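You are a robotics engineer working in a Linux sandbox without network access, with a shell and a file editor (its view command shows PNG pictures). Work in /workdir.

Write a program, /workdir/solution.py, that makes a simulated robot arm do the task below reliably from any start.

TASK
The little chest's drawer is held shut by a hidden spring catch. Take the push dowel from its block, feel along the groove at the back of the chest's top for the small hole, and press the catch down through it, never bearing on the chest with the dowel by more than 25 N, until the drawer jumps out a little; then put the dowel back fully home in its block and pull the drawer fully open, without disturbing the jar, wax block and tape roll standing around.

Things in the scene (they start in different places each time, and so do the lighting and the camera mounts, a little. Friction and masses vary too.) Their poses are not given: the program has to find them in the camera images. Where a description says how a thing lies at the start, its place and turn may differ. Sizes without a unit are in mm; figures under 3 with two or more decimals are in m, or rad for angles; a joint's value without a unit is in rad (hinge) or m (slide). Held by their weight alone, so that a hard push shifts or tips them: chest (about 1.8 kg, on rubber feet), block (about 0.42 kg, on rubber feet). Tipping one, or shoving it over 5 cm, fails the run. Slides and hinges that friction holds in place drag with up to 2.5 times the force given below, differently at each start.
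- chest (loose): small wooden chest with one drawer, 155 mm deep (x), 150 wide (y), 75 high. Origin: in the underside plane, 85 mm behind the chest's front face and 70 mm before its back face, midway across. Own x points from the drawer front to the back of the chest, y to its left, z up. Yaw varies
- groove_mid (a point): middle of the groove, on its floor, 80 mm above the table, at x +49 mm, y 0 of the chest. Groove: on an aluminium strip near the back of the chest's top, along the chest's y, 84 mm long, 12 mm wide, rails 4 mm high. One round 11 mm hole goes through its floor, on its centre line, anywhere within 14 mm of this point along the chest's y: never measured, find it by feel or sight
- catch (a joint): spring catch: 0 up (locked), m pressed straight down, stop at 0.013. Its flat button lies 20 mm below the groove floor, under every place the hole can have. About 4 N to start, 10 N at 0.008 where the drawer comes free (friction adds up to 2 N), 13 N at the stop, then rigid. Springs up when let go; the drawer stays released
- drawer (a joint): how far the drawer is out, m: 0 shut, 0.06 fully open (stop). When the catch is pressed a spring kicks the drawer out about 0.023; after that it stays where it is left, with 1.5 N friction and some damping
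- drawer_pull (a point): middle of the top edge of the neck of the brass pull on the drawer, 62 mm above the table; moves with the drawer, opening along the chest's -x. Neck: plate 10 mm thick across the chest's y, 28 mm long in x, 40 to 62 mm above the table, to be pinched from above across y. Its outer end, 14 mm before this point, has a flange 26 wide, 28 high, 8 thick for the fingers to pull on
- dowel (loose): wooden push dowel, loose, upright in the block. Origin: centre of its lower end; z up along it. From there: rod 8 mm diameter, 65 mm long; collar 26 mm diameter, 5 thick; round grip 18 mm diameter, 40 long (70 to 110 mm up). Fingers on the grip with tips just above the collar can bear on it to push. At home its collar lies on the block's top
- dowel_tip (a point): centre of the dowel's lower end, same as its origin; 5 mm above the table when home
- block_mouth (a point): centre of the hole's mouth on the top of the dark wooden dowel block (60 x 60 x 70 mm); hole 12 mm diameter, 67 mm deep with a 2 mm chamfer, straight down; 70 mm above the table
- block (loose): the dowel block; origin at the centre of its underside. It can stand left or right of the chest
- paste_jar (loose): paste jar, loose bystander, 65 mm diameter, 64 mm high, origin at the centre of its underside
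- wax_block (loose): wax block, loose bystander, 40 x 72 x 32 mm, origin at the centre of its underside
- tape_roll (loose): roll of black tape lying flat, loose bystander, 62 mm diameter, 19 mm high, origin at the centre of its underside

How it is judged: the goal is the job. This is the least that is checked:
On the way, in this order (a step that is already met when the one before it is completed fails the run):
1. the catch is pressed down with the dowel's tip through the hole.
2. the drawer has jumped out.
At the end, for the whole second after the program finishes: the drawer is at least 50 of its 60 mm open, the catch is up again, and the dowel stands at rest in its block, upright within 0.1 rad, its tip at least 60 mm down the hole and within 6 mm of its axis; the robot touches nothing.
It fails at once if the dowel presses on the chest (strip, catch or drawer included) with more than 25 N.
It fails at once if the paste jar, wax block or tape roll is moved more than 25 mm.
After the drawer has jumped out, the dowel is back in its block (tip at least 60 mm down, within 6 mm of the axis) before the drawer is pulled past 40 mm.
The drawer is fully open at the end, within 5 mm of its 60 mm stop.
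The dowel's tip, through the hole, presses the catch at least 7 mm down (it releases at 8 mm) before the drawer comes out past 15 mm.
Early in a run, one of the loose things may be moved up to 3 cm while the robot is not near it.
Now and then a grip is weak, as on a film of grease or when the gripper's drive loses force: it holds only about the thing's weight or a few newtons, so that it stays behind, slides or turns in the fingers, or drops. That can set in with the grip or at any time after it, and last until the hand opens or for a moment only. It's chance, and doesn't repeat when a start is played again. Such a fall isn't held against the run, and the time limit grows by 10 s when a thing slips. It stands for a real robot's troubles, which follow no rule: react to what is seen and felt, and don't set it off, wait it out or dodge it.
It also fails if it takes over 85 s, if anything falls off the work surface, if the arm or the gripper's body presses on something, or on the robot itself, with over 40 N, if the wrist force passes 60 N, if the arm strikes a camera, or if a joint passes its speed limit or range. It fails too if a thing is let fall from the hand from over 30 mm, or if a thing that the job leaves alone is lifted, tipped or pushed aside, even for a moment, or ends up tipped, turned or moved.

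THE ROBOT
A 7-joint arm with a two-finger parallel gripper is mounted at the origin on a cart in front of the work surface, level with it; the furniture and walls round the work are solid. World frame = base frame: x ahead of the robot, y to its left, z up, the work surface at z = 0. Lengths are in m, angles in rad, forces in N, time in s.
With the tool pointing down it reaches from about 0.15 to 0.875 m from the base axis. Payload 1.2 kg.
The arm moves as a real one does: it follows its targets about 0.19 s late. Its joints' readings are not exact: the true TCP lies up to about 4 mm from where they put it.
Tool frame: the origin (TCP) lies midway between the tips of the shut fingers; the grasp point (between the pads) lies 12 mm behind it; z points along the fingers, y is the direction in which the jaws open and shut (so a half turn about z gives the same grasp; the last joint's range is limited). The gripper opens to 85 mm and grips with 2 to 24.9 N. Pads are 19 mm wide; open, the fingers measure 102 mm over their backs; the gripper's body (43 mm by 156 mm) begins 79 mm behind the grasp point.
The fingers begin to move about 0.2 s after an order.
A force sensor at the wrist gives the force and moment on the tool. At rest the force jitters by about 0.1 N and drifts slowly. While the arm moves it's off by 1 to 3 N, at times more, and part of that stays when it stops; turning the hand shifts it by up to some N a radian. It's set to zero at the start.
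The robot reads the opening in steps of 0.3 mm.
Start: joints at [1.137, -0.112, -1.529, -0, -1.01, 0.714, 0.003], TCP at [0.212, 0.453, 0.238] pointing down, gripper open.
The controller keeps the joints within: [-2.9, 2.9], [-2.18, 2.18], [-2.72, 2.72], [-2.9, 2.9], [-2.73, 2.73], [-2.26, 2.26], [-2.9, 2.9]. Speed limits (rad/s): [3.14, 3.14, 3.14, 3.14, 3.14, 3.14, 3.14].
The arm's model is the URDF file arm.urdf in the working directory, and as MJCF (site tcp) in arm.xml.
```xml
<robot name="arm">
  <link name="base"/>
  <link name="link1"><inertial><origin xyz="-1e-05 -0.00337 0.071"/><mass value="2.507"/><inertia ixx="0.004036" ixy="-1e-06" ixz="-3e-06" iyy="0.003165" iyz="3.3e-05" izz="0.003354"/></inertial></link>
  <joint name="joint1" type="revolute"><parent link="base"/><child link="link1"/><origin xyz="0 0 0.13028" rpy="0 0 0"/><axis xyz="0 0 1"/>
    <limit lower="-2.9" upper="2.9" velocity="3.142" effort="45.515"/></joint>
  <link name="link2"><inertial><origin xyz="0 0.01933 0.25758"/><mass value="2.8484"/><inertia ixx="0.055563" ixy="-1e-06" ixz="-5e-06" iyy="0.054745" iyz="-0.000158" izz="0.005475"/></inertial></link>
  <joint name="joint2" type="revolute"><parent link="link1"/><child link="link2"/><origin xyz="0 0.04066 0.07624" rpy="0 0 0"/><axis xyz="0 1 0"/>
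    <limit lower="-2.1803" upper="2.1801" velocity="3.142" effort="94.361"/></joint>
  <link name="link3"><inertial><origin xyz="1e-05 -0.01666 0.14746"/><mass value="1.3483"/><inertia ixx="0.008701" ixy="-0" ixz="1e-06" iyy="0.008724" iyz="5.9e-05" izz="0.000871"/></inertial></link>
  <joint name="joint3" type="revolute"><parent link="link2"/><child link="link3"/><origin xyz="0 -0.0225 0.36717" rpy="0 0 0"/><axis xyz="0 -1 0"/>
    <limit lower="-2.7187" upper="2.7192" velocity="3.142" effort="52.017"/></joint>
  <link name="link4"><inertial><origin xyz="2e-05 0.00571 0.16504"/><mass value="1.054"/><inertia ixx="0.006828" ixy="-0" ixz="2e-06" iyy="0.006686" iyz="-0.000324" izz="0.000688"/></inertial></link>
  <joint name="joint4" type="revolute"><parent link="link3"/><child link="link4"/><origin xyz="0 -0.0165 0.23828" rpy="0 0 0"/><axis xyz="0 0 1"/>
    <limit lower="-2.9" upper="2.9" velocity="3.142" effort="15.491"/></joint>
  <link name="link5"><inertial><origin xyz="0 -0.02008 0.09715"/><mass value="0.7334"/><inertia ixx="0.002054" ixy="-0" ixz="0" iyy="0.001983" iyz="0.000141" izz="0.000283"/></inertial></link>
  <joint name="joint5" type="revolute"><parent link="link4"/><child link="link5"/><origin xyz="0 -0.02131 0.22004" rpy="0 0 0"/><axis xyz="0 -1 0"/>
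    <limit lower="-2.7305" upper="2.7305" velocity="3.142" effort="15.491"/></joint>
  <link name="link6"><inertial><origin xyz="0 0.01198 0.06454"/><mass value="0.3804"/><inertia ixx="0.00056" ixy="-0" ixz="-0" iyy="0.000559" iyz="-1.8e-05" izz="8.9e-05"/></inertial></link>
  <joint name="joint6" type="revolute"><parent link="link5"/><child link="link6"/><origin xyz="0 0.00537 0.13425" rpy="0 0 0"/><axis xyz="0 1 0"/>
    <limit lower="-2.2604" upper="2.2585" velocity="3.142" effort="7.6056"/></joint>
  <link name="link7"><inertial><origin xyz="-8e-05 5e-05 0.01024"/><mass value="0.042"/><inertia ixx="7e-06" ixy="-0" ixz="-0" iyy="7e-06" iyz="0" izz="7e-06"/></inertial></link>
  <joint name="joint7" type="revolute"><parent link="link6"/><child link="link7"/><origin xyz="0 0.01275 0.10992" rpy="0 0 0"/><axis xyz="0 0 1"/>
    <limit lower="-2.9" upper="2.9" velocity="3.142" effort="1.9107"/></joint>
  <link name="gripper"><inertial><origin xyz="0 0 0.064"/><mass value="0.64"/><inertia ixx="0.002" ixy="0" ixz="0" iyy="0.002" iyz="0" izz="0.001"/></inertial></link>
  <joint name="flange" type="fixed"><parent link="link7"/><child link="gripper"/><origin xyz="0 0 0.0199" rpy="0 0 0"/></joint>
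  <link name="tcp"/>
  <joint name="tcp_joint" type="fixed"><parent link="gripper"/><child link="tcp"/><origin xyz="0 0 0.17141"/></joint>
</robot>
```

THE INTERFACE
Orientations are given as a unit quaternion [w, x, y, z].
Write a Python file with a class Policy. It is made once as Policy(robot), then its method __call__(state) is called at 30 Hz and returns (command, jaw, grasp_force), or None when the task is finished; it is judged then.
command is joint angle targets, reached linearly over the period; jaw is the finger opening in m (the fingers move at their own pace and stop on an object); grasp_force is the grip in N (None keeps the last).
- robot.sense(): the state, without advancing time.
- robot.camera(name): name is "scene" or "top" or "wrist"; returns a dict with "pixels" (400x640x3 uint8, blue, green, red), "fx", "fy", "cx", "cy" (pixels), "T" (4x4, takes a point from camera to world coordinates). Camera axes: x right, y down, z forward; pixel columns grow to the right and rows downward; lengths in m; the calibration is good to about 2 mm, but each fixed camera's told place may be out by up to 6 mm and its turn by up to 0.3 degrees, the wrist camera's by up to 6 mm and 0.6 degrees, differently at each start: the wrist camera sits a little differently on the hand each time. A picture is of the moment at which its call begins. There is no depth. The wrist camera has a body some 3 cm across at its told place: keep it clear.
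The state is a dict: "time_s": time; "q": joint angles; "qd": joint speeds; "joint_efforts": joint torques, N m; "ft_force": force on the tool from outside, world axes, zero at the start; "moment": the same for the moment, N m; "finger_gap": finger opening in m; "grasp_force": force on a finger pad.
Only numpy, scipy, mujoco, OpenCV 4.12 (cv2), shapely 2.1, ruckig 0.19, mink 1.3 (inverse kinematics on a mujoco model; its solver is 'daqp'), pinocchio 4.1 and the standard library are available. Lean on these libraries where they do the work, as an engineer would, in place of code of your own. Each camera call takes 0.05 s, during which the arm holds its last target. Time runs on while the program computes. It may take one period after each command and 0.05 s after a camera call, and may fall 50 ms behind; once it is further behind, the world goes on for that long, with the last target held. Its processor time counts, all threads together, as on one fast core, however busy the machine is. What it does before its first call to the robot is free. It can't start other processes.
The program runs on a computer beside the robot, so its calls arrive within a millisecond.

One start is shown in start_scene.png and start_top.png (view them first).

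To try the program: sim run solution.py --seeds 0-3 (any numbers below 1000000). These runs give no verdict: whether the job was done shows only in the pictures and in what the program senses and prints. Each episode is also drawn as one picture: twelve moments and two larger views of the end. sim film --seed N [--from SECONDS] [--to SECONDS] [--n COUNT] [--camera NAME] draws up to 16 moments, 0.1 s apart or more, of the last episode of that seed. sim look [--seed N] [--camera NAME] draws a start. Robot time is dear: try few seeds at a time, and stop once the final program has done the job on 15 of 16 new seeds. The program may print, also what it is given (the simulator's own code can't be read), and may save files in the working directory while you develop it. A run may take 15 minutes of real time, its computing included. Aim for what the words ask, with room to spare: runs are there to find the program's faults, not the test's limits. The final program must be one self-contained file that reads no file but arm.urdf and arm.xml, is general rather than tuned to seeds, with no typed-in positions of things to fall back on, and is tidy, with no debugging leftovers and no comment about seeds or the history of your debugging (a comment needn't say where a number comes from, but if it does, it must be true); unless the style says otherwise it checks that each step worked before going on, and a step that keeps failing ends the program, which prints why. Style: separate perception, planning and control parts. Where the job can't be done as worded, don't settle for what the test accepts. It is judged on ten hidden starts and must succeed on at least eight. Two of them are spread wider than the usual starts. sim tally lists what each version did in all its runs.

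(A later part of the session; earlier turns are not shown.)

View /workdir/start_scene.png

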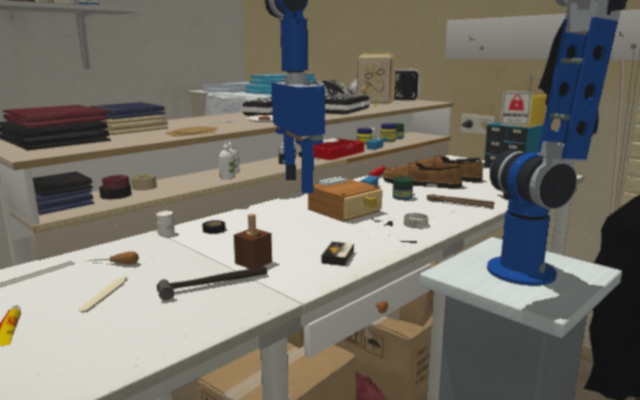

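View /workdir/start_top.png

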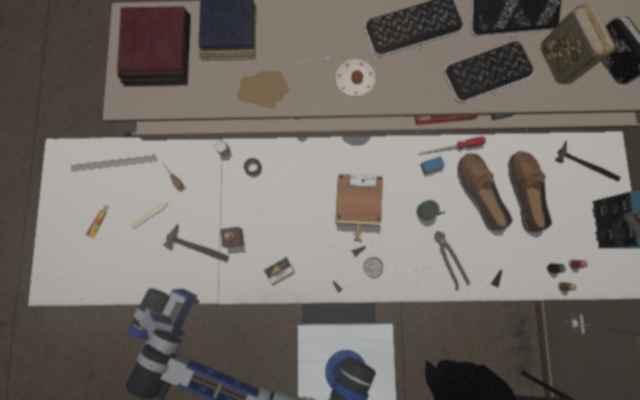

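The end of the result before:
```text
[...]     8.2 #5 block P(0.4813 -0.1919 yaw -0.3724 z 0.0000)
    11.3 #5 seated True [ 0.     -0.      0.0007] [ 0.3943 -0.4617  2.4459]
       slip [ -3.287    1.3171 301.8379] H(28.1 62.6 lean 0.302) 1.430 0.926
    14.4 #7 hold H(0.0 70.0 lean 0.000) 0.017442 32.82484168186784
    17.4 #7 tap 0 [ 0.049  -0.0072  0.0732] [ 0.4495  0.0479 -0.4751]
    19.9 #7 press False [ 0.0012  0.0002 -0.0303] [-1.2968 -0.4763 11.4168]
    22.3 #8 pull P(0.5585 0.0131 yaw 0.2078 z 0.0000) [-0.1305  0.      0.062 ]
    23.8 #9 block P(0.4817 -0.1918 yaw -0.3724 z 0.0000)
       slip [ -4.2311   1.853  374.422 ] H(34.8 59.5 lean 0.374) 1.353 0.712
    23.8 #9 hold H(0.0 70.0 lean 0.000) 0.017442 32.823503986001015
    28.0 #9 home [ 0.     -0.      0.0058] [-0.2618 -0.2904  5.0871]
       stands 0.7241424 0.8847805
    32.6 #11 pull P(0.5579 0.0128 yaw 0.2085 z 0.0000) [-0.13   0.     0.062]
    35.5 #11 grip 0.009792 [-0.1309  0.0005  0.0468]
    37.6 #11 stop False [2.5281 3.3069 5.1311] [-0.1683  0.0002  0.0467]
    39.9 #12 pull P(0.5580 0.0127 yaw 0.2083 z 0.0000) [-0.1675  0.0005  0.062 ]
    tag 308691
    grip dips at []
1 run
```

```bash
cd /workdir; md5sum solution.py; sim run solution.py --seeds 400-403 | grep -v printed; sim run solution.py --seeds 404-407 | grep -v printed
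```

```text
591f21535710b2b4cd7a6c0806b9c731  solution.py
seed 400: ran (41.32 s, 0.1 s of it while the program computed)
  peaks (forces smoothed over 0.04 s; joint_speed as a share of its limit): {'wrist_N': 12.49, 'joint_speed': 0.76}
    Done: the dowel is home and the drawer is seen 59 mm out.
seed 401: ran (13.07 s, 0.06 s of it while the program computed)
  peaks (forces smoothed over 0.04 s; joint_speed as a share of its limit): {'wrist_N': 1.98, 'joint_speed': 0.71}
    Giving up: the wrist camera does not show the block.
seed 402: ran (41.68 s, 0.07 s of it while the program computed)
  peaks (forces smoothed over 0.04 s; joint_speed as a share of its limit): {'wrist_N': 13.1, 'joint_speed': 0.57}
    Done: the dowel is home and the drawer is seen 59 mm out.
seed 403: ran (40.91 s, 0.06 s of it while the program computed)
  peaks (forces smoothed over 0.04 s; joint_speed as a share of its limit): {'wrist_N': 12.87, 'joint_speed': 0.74}
    Done: the dowel is home and the drawer is seen 59 mm out.
seed 400 drawn, picture: /workdir/pics/film_76_400.png
seed 401 drawn, picture: /workdir/pics/film_76_401.png
seed 402 drawn, picture: /workdir/pics/film_76_402.png
seed 403 drawn, picture: /workdir/pics/film_76_403.png
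4 run
seed 404: ran (42.34 s, 0.06 s of it while the program computed)
  peaks (forces smoothed over 0.04 s; joint_speed as a share of its limit): {'wrist_N': 12.6, 'joint_speed': 0.57}
    Done: the dowel is home and the drawer is seen 59 mm out.
seed 405: ran (41.88 s, 0.07 s of it while the program computed)
  peaks (forces smoothed over 0.04 s; joint_speed as a share of its limit): {'wrist_N': 12.97, 'joint_speed': 0.7}
    Done: the dowel is home and the drawer is seen 59 mm out.
seed 406: ran (42.71 s, 0.09 s of it while the program computed)
  peaks (forces smoothed over 0.04 s; joint_speed as a share of its limit): {'wrist_N': 12.47, 'joint_speed': 0.57}
    Done: the dowel is home and the drawer is seen 59 mm out.
seed 407: ran (41.84 s, 0.09 s of it while the program computed)
  peaks (forces smoothed over 0.04 s; joint_speed as a share of its limit): {'wrist_N': 12.28, 'joint_speed': 0.57}
    Done: the dowel is home and the drawer is seen 59 mm out.
seed 404 drawn, picture: /workdir/pics/film_80_404.png
seed 405 drawn, picture: /workdir/pics/film_80_405.png
seed 406 drawn, picture: /workdir/pics/film_80_406.png
seed 407 drawn, picture: /workdir/pics/film_80_407.png
4 run
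```

```bash
cd /workdir; sim run dev.py --seeds 401 | grep -v -e drawn -e printed | tee o.txt; T=$(grep tag o.txt | awk '{print $2}'); python -c "
import pickle,cv2,numpy as np
L,P=pickle.load(open('d/r_$T.pkl','rb'))
ims=[P[i]['pixels'] for i in (0,-5,-4,-1)]
cv2.imwrite('m.png',np.vstack([np.hstack(ims[i:i+2]) for i in (0,2)]))
"
```

View /workdir/m.png

```text
seed 401: ran (12.98 s, 0.07 s of it while the program computed)
  peaks (forces smoothed over 0.04 s; joint_speed as a share of its limit): {'wrist_N': 1.98, 'joint_speed': 0.71}
    0.0 #0 survey P(0.6470 0.0220 yaw 0.1396 z 0.0000) P(0.6740 -0.4340 yaw 0.6109 z 0.0000)
    6.5 #4 cal (array([ 0.0003,  0.0027,  0.0044, -0.0029,  0.0038,  0.001 ]), P(0.6686 0.0342 yaw 0.1789 z 0.0008), np.float64(0.22691088180979951))
    6.5 #4 hole P(0.6686 0.0341 yaw 0.1781 z 0.0008) [ 0.0489 -0.0023  0.08  ]
    6.5 #4 hole P(0.6683 0.0344 yaw 0.1794 z 0.0008) [ 0.0488 -0.0023  0.08  ]
    6.5 #4 hole P(0.6686 0.0343 yaw 0.1789 z 0.0008) [ 0.0487 -0.0022  0.08  ]
    6.5 #4 hole P(0.6681 0.0341 yaw 0.1790 z 0.0008) [ 0.0492 -0.0021  0.08  ]
    8.7 #5 block None
    9.7 #6 block None
    10.7 #7 block None
    11.6 #8 block None
    Giving up: the wrist camera does not show the block.
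    tag 335022
    grip dips at []
1 run
```

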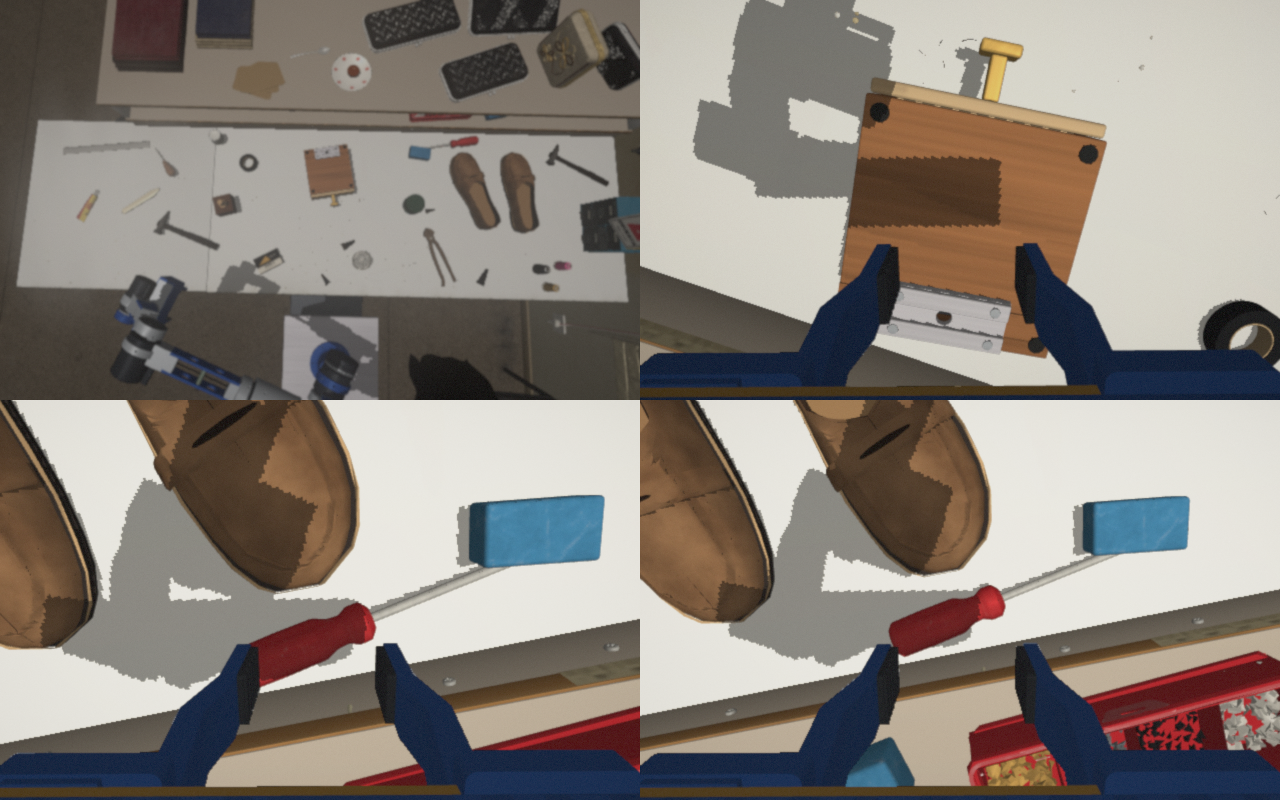

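```bash
cd /workdir; ls d | sed 's/[0-9]\+/N/' | sort | uniq -c; cat > probe5.py <<'E'
import pickle
class Policy:
    def __init__(s,r): s.r=r
    def __call__(s,st):
        c=s.r.camera('top'); pickle.dump(c,open('d/top_%d.pkl'%(c['T'][0][3]*1e6),'wb'))
E
sim run probe5.py --seeds 500-531 | tail -2; ls d/top_* | wc -l
```

```text
      1 pN_0.pkl
      1 pN_1.pkl
     16 r_N.pkl
      1 sysid.pkl
  peaks (forces smoothed over 0.04 s; joint_speed as a share of its limit): {'wrist_N': 0.08, 'joint_speed': 0.0}
32 run
32
```

```bash
cd /workdir; cat > t11.py <<'E'
exec(open('ld.py').read())
import glob,time
TV=[]
for f in sorted(glob.glob('d/top_*.pkl')):
    c=pickle.load(open(f,'rb')); TV.append(View(c['pixels'],np.array([c['fx'],c['fy']]),np.array([c['cx'],c['cy']]),np.array(c['T']),None))
for f in sorted(glob.glob('d/r_*.pkl')): TV.append(load(f[4:-4])[2][0])
def sheet(fn):
    ims=[]
    for n,v in enumerate(TV):
        xs,ys=np.arange(*BENCH_X,.004),np.arange(*BENCH_Y,.004)
        p=np.uint8(v.plan(Place(0,0),xs,ys,.075)); c,bs=fn(v)
        px=lambda q:(int((q.y-ys[0])/.004),int((q.x-xs[0])/.004))
        if c: cv2.circle(p,px(c),4,(255,0,0),-1)
        for k,b in enumerate(bs):
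            if b: cv2.circle(p,px(b),14,(0,255,0) if k==0 else (0,0,255),1)
        p=np.ascontiguousarray(p[::-1,::-1]); cv2.putText(p,str(n),(3,145),0,.5,(0,255,255)); ims.append(p)
    while len(ims)%6: ims.append(ims[0]*0)
    cv2.imwrite('m.png',np.vstack([np.hstack(ims[i:i+6]) for i in range(0,len(ims),6)]))
if __name__=='__main__': sheet(lambda v:(lambda r:(r[0],[r[1]]))(survey(v)))
E
python t11.py
```

View /workdir/m.png

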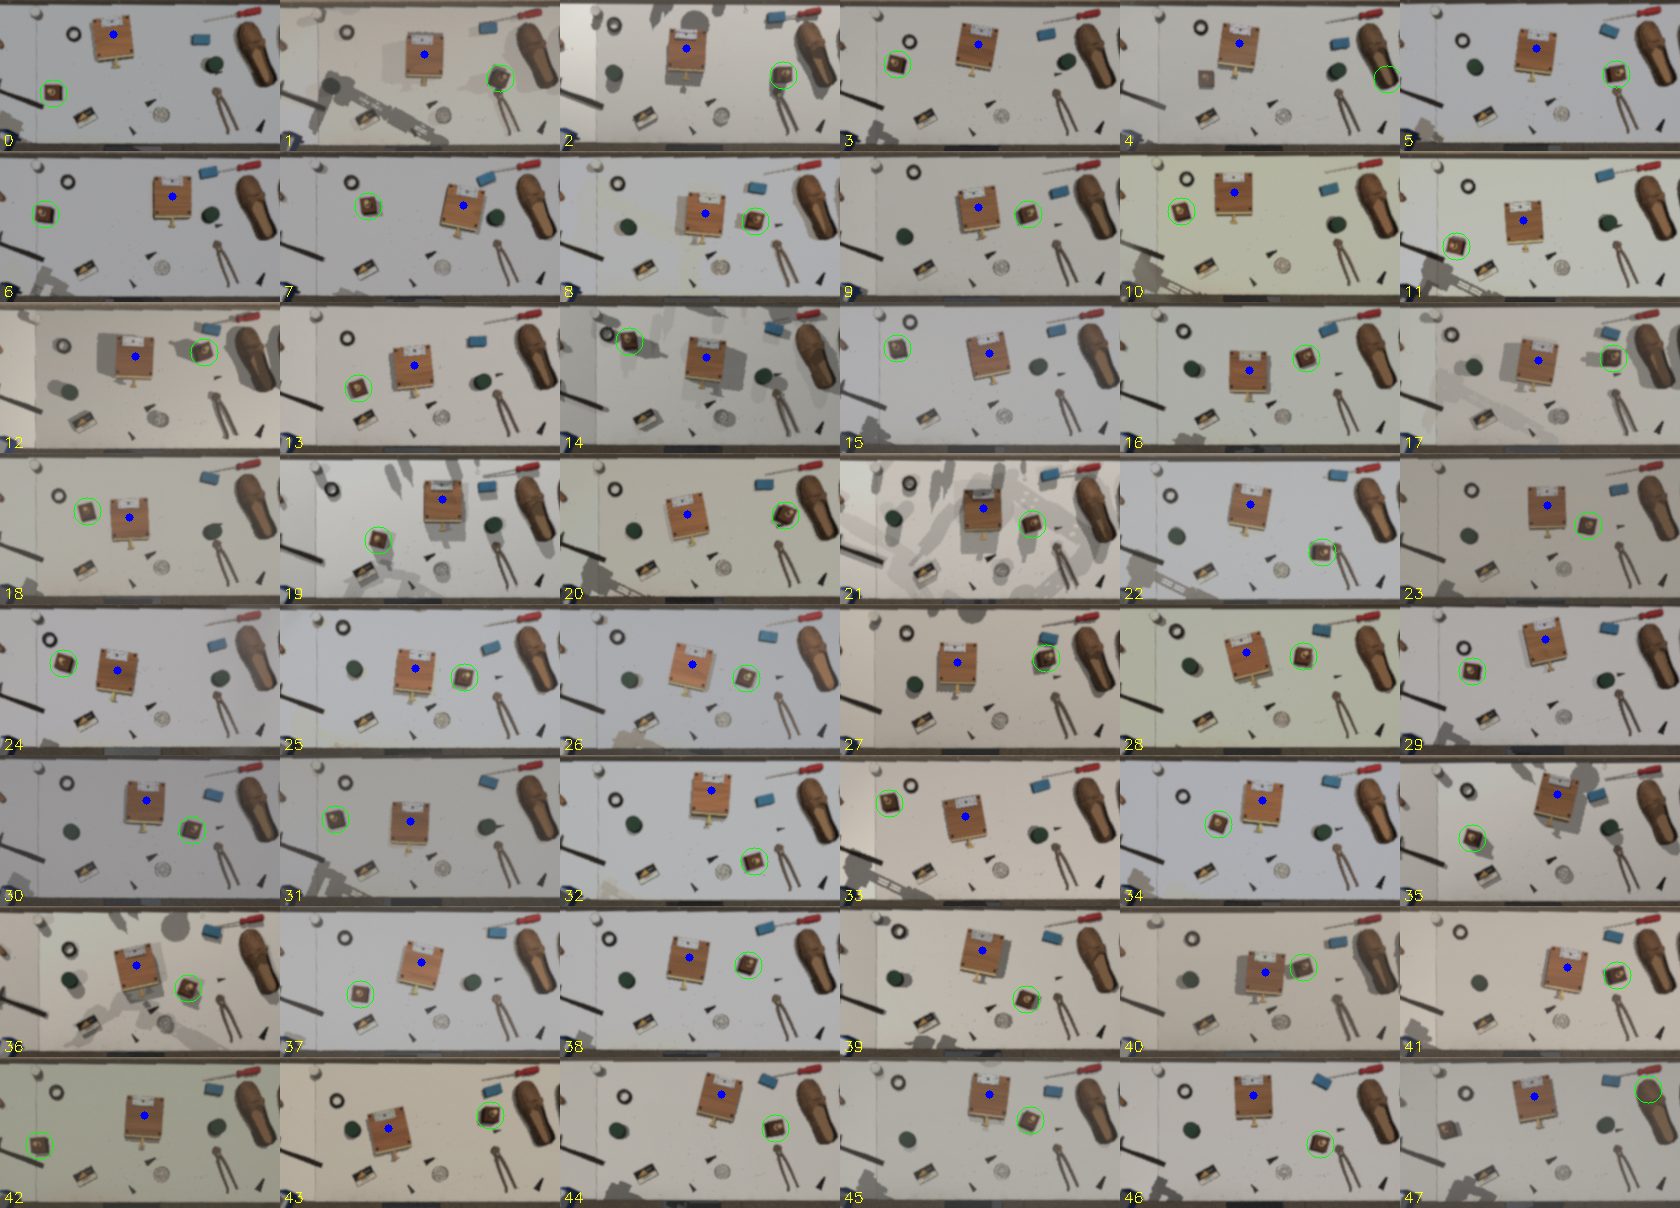

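```bash
cd /workdir; cat > t12.py <<'E'
__name__='x'
exec(open('t11.py').read())
def blocks(view):
    step = 0.003
    xs, ys = np.arange(*BENCH_X, step), np.arange(*BENCH_Y, step)
    plan = view.plan(Place(0, 0), xs, ys, CHEST_TOP)
    plan *= 170 / np.median(plan, axis=(0, 1))
    brown = np.clip(redness(plan) / 0.06, 0, 1) * np.clip((135 - plan[..., 0]) / 25, 0, 1)
    size = round(2 * BLOCK_HALF / step)
    inside, near = cv2.blur(brown, (size - 3, size - 3)), cv2.blur(brown, (5, 5))
    around = np.sort([np.roll(near, np.int32(np.round(size * unit(k * np.pi / 6)[:2])), axis=(0, 1)) for k in range(12)], axis=0)
    score = inside - around[-4:].mean(axis=0)
    out=[];sc=[]
    for _ in range(3):
        _, best, _, (column, row) = cv2.minMaxLoc(cv2.GaussianBlur(score,(0,0),2))
        cv2.circle(score, (column, row), size, 0, -1)
        out.append(Place(xs[row], ys[column]));sc.append(best)
    o=survey(view)[1]
    print(np.array(sc), '%.0f'%(1e3*np.hypot(o.x-out[0].x,o.y-out[0].y)),end=' | ')
    return None,[o for o,s in zip(out,sc) if s>.25]
sheet(blocks)
E
python t12.py | fold -w 180
```

View /workdir/m.png

```text
[0.9509 0.7227 0.6921] 4 | [0.7103 0.4249 0.4173] 3 | [0.8915 0.6384 0.5715] 3 | [0.9553 0.543  0.4641] 0 | [0.9428 0.5485 0.5307] 726 | [0.7683 0.7076 0.4976] 6 | [0.9643 0.6618 0
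.4353] 0 | [0.9417 0.6019 0.432 ] 3 | [0.7696 0.7613 0.6762] 483 | [0.9506 0.5434 0.4518] 0 | [0.9563 0.7021 0.5874] 3 | [0.9565 0.6637 0.4622] 0 | [0.9446 0.4446 0.4155] 3 | [0.95
01 0.636  0.5945] 3 | [0.9509 0.6349 0.6246] 4 | [0.9412 0.5905 0.589 ] 0 | [0.958  0.6237 0.5915] 0 | [0.9554 0.6116 0.5902] 3 | [0.9281 0.5924 0.5824] 3 | [0.9428 0.558  0.426 ] 
3 | [0.9315 0.5718 0.5679] 3 | [0.9537 0.5205 0.4191] 0 | [0.7371 0.6418 0.3741] 12 | [0.9484 0.5084 0.4808] 0 | [0.9531 0.6465 0.5942] 3 | [0.948  0.6692 0.5122] 4 | [0.9527 0.488
  0.4759] 3 | [0.9443 0.5848 0.5502] 0 | [0.958  0.6617 0.6145] 3 | [0.9603 0.5951 0.5942] 0 | [0.9509 0.6424 0.6176] 0 | [0.9478 0.5806 0.5757] 0 | [0.9463 0.6641 0.439 ] 4 | [0.9
621 0.5291 0.4637] 0 | [0.95   0.712  0.5405] 0 | [0.9381 0.5211 0.4306] 3 | [0.9526 0.5622 0.4245] 3 | [0.9547 0.5493 0.4631] 0 | [0.952  0.633  0.5539] 3 | [0.9473 0.645  0.6254]
 0 | [0.9207 0.4485 0.3991] 3 | [0.9414 0.5695 0.5179] 3 | [0.9135 0.5569 0.4068] 3 | [0.9565 0.5244 0.4529] 0 | [0.9314 0.6457 0.6023] 3 | [0.9453 0.6219 0.6161] 4 | [0.9364 0.567
8 0.5671] 3 | [0.9238 0.471  0.4588] 820 |
```

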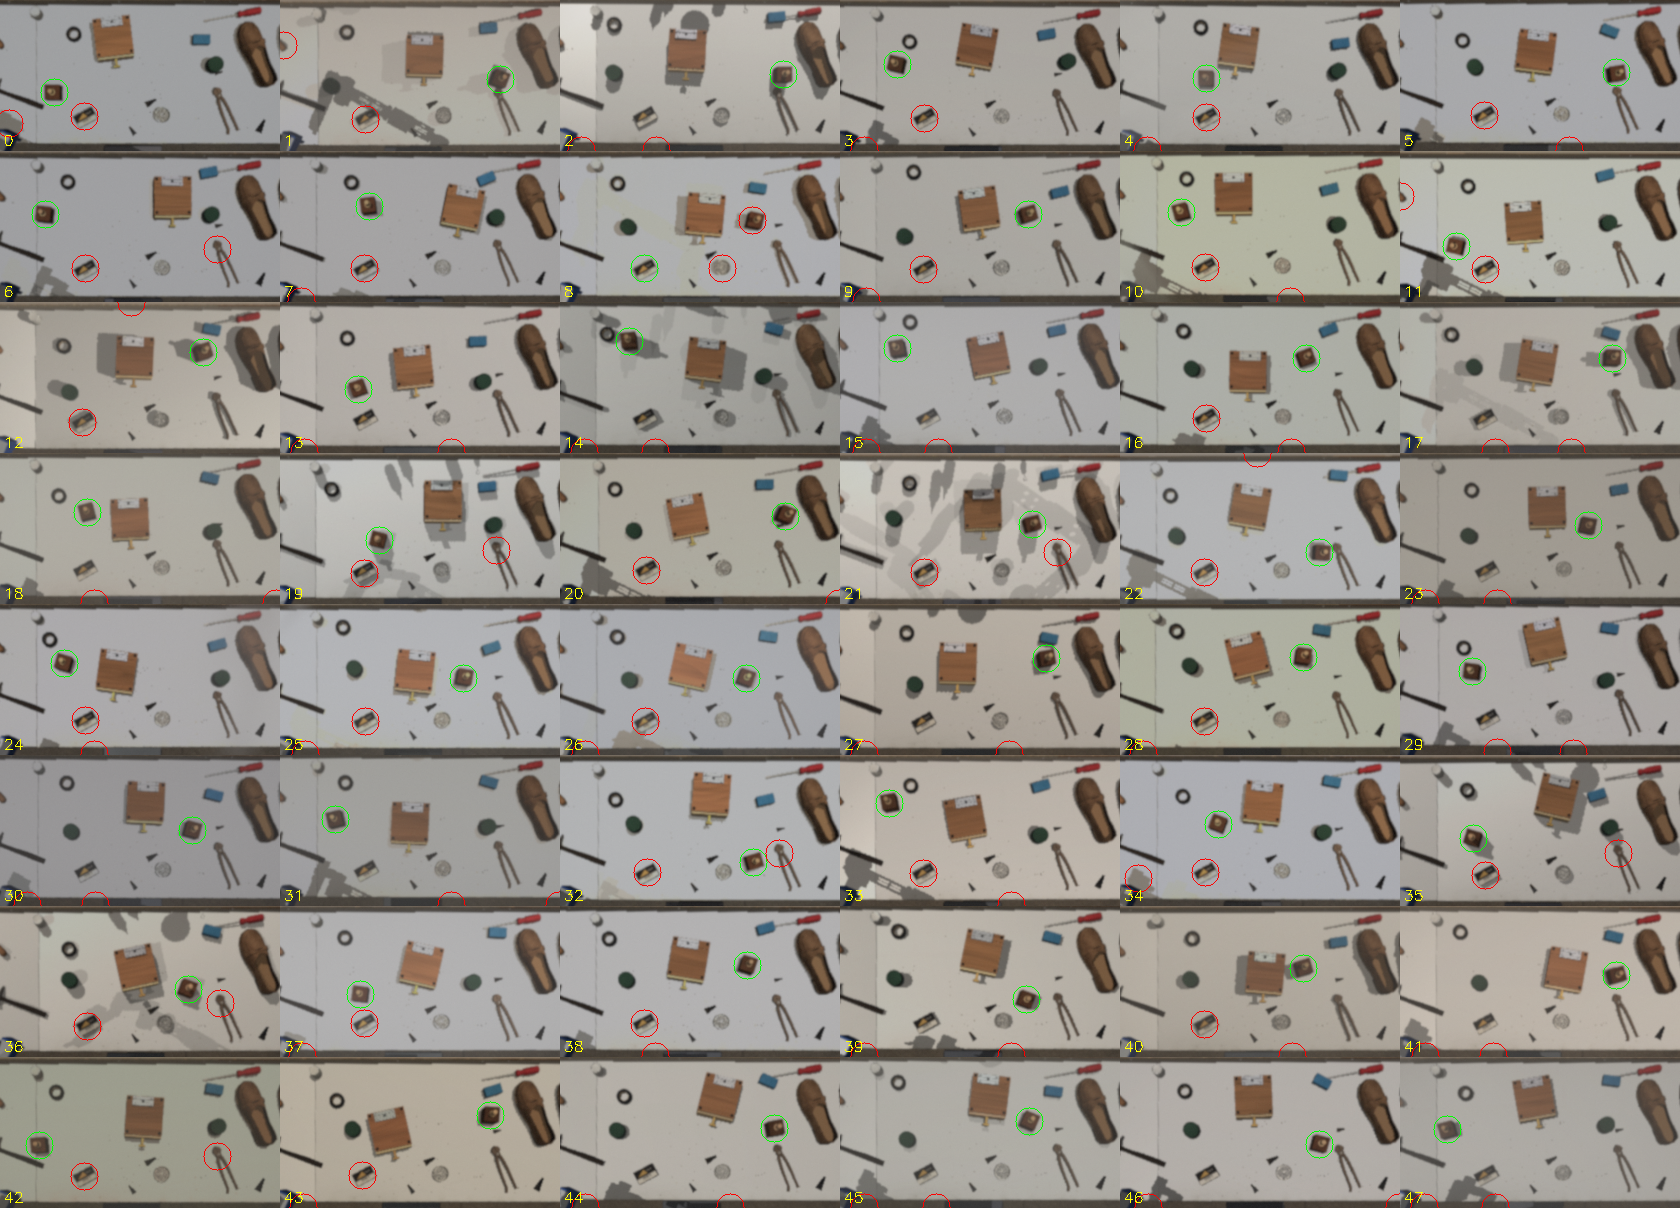

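```bash
cd /workdir; cat > t13.py <<'E'
__name__='x'
exec(open('t11.py').read())
step = 0.003
xs, ys = np.arange(*BENCH_X, step), np.arange(*BENCH_Y, step)
def blocks(view,lo,hi,g):
    plan = view.plan(Place(0, 0), xs, ys, CHEST_TOP)
    plan *= 170 / np.median(plan, axis=(0, 1))
    r=redness(plan) if not g else (plan[...,2]-plan[...,1])/(plan[...,2]+plan[...,1]+10)
    brown = np.clip((r-lo) / (hi-lo), 0, 1)
    size = round(2 * BLOCK_HALF / step)
    inside, near = cv2.blur(brown, (size - 3, size - 3)), cv2.blur(brown, (5, 5))
    around = np.sort([np.roll(near, np.int32(np.round(size * unit(k * np.pi / 6)[:2])), axis=(0, 1)) for k in range(12)], axis=0)
    score = (inside - around[-4:].mean(axis=0))[size:-size,size:-size].copy()
    out=[]
    for _ in range(3):
        _, best, _, (column, row) = cv2.minMaxLoc(score)
        cv2.circle(score, (column, row), size, 0, -1)
        out.append((xs[row+size], ys[column+size],best))
    return np.array(out)
truth=[(lambda b:np.array([b.x,b.y]))(survey(v)[1]) if n not in (4,47) else blocks(v,0,.06,0)[0,:2] for n,v in enumerate(TV)]
for g,lo,hi in ((0,0,.06),(0,.02,.08),(0,.04,.1),(0,.05,.12),(1,.01,.04),(1,.02,.05),(1,.03,.06),(1,.03,.08)):
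    m=[];e=[];s=[]
    for v,t in zip(TV,truth):
        o=blocks(v,lo,hi,g); d=np.hypot(*(o[:,:2]-t).T); k=d.argmin(); m.append(o[k,2]-np.delete(o[:,2],k).max()); e.append(d[k]); s.append(o[k,2])
    print(g,lo,hi,np.sort(m)[:5],np.argsort(m)[:3],'err',max(e),'min',min(s))
E
python t13.py
```

```text
0 0 0.06 [-0.3625 -0.1184 -0.0224  0.0643  0.0745] [ 8 22  5] err 0.1386830919759148 min 0.6180775165557861
0 0.02 0.08 [-0.1462 -0.0169  0.1175  0.1418  0.1615] [ 8  5 22] err 0.016155494421403526 min 0.762507438659668
0 0.04 0.1 [0.0662 0.115  0.2354 0.3041 0.3256] [ 8  5 34] err 0.01341640786499875 min 0.8108227849006653
0 0.05 0.12 [0.2329 0.2611 0.2924 0.3295 0.3577] [ 5  8 47] err 0.012727922061357946 min 0.6337286829948425
1 0.01 0.04 [-0.0294  0.115   0.1198  0.1792  0.2222] [ 8 28 10] err 0.01341640786499875 min 0.7625914812088013
1 0.02 0.05 [0.1854 0.2127 0.2491 0.3187 0.3789] [10 28  8] err 0.015000000000000013 min 0.8609318733215332
1 0.03 0.06 [0.3147 0.3605 0.4124 0.4269 0.4356] [10 28 26] err 0.01500000000000008 min 0.8298253417015076
1 0.03 0.08 [0.2573 0.3443 0.363  0.3908 0.4262] [47  4  1] err 0.012727922061357946 min 0.570503830909729
```

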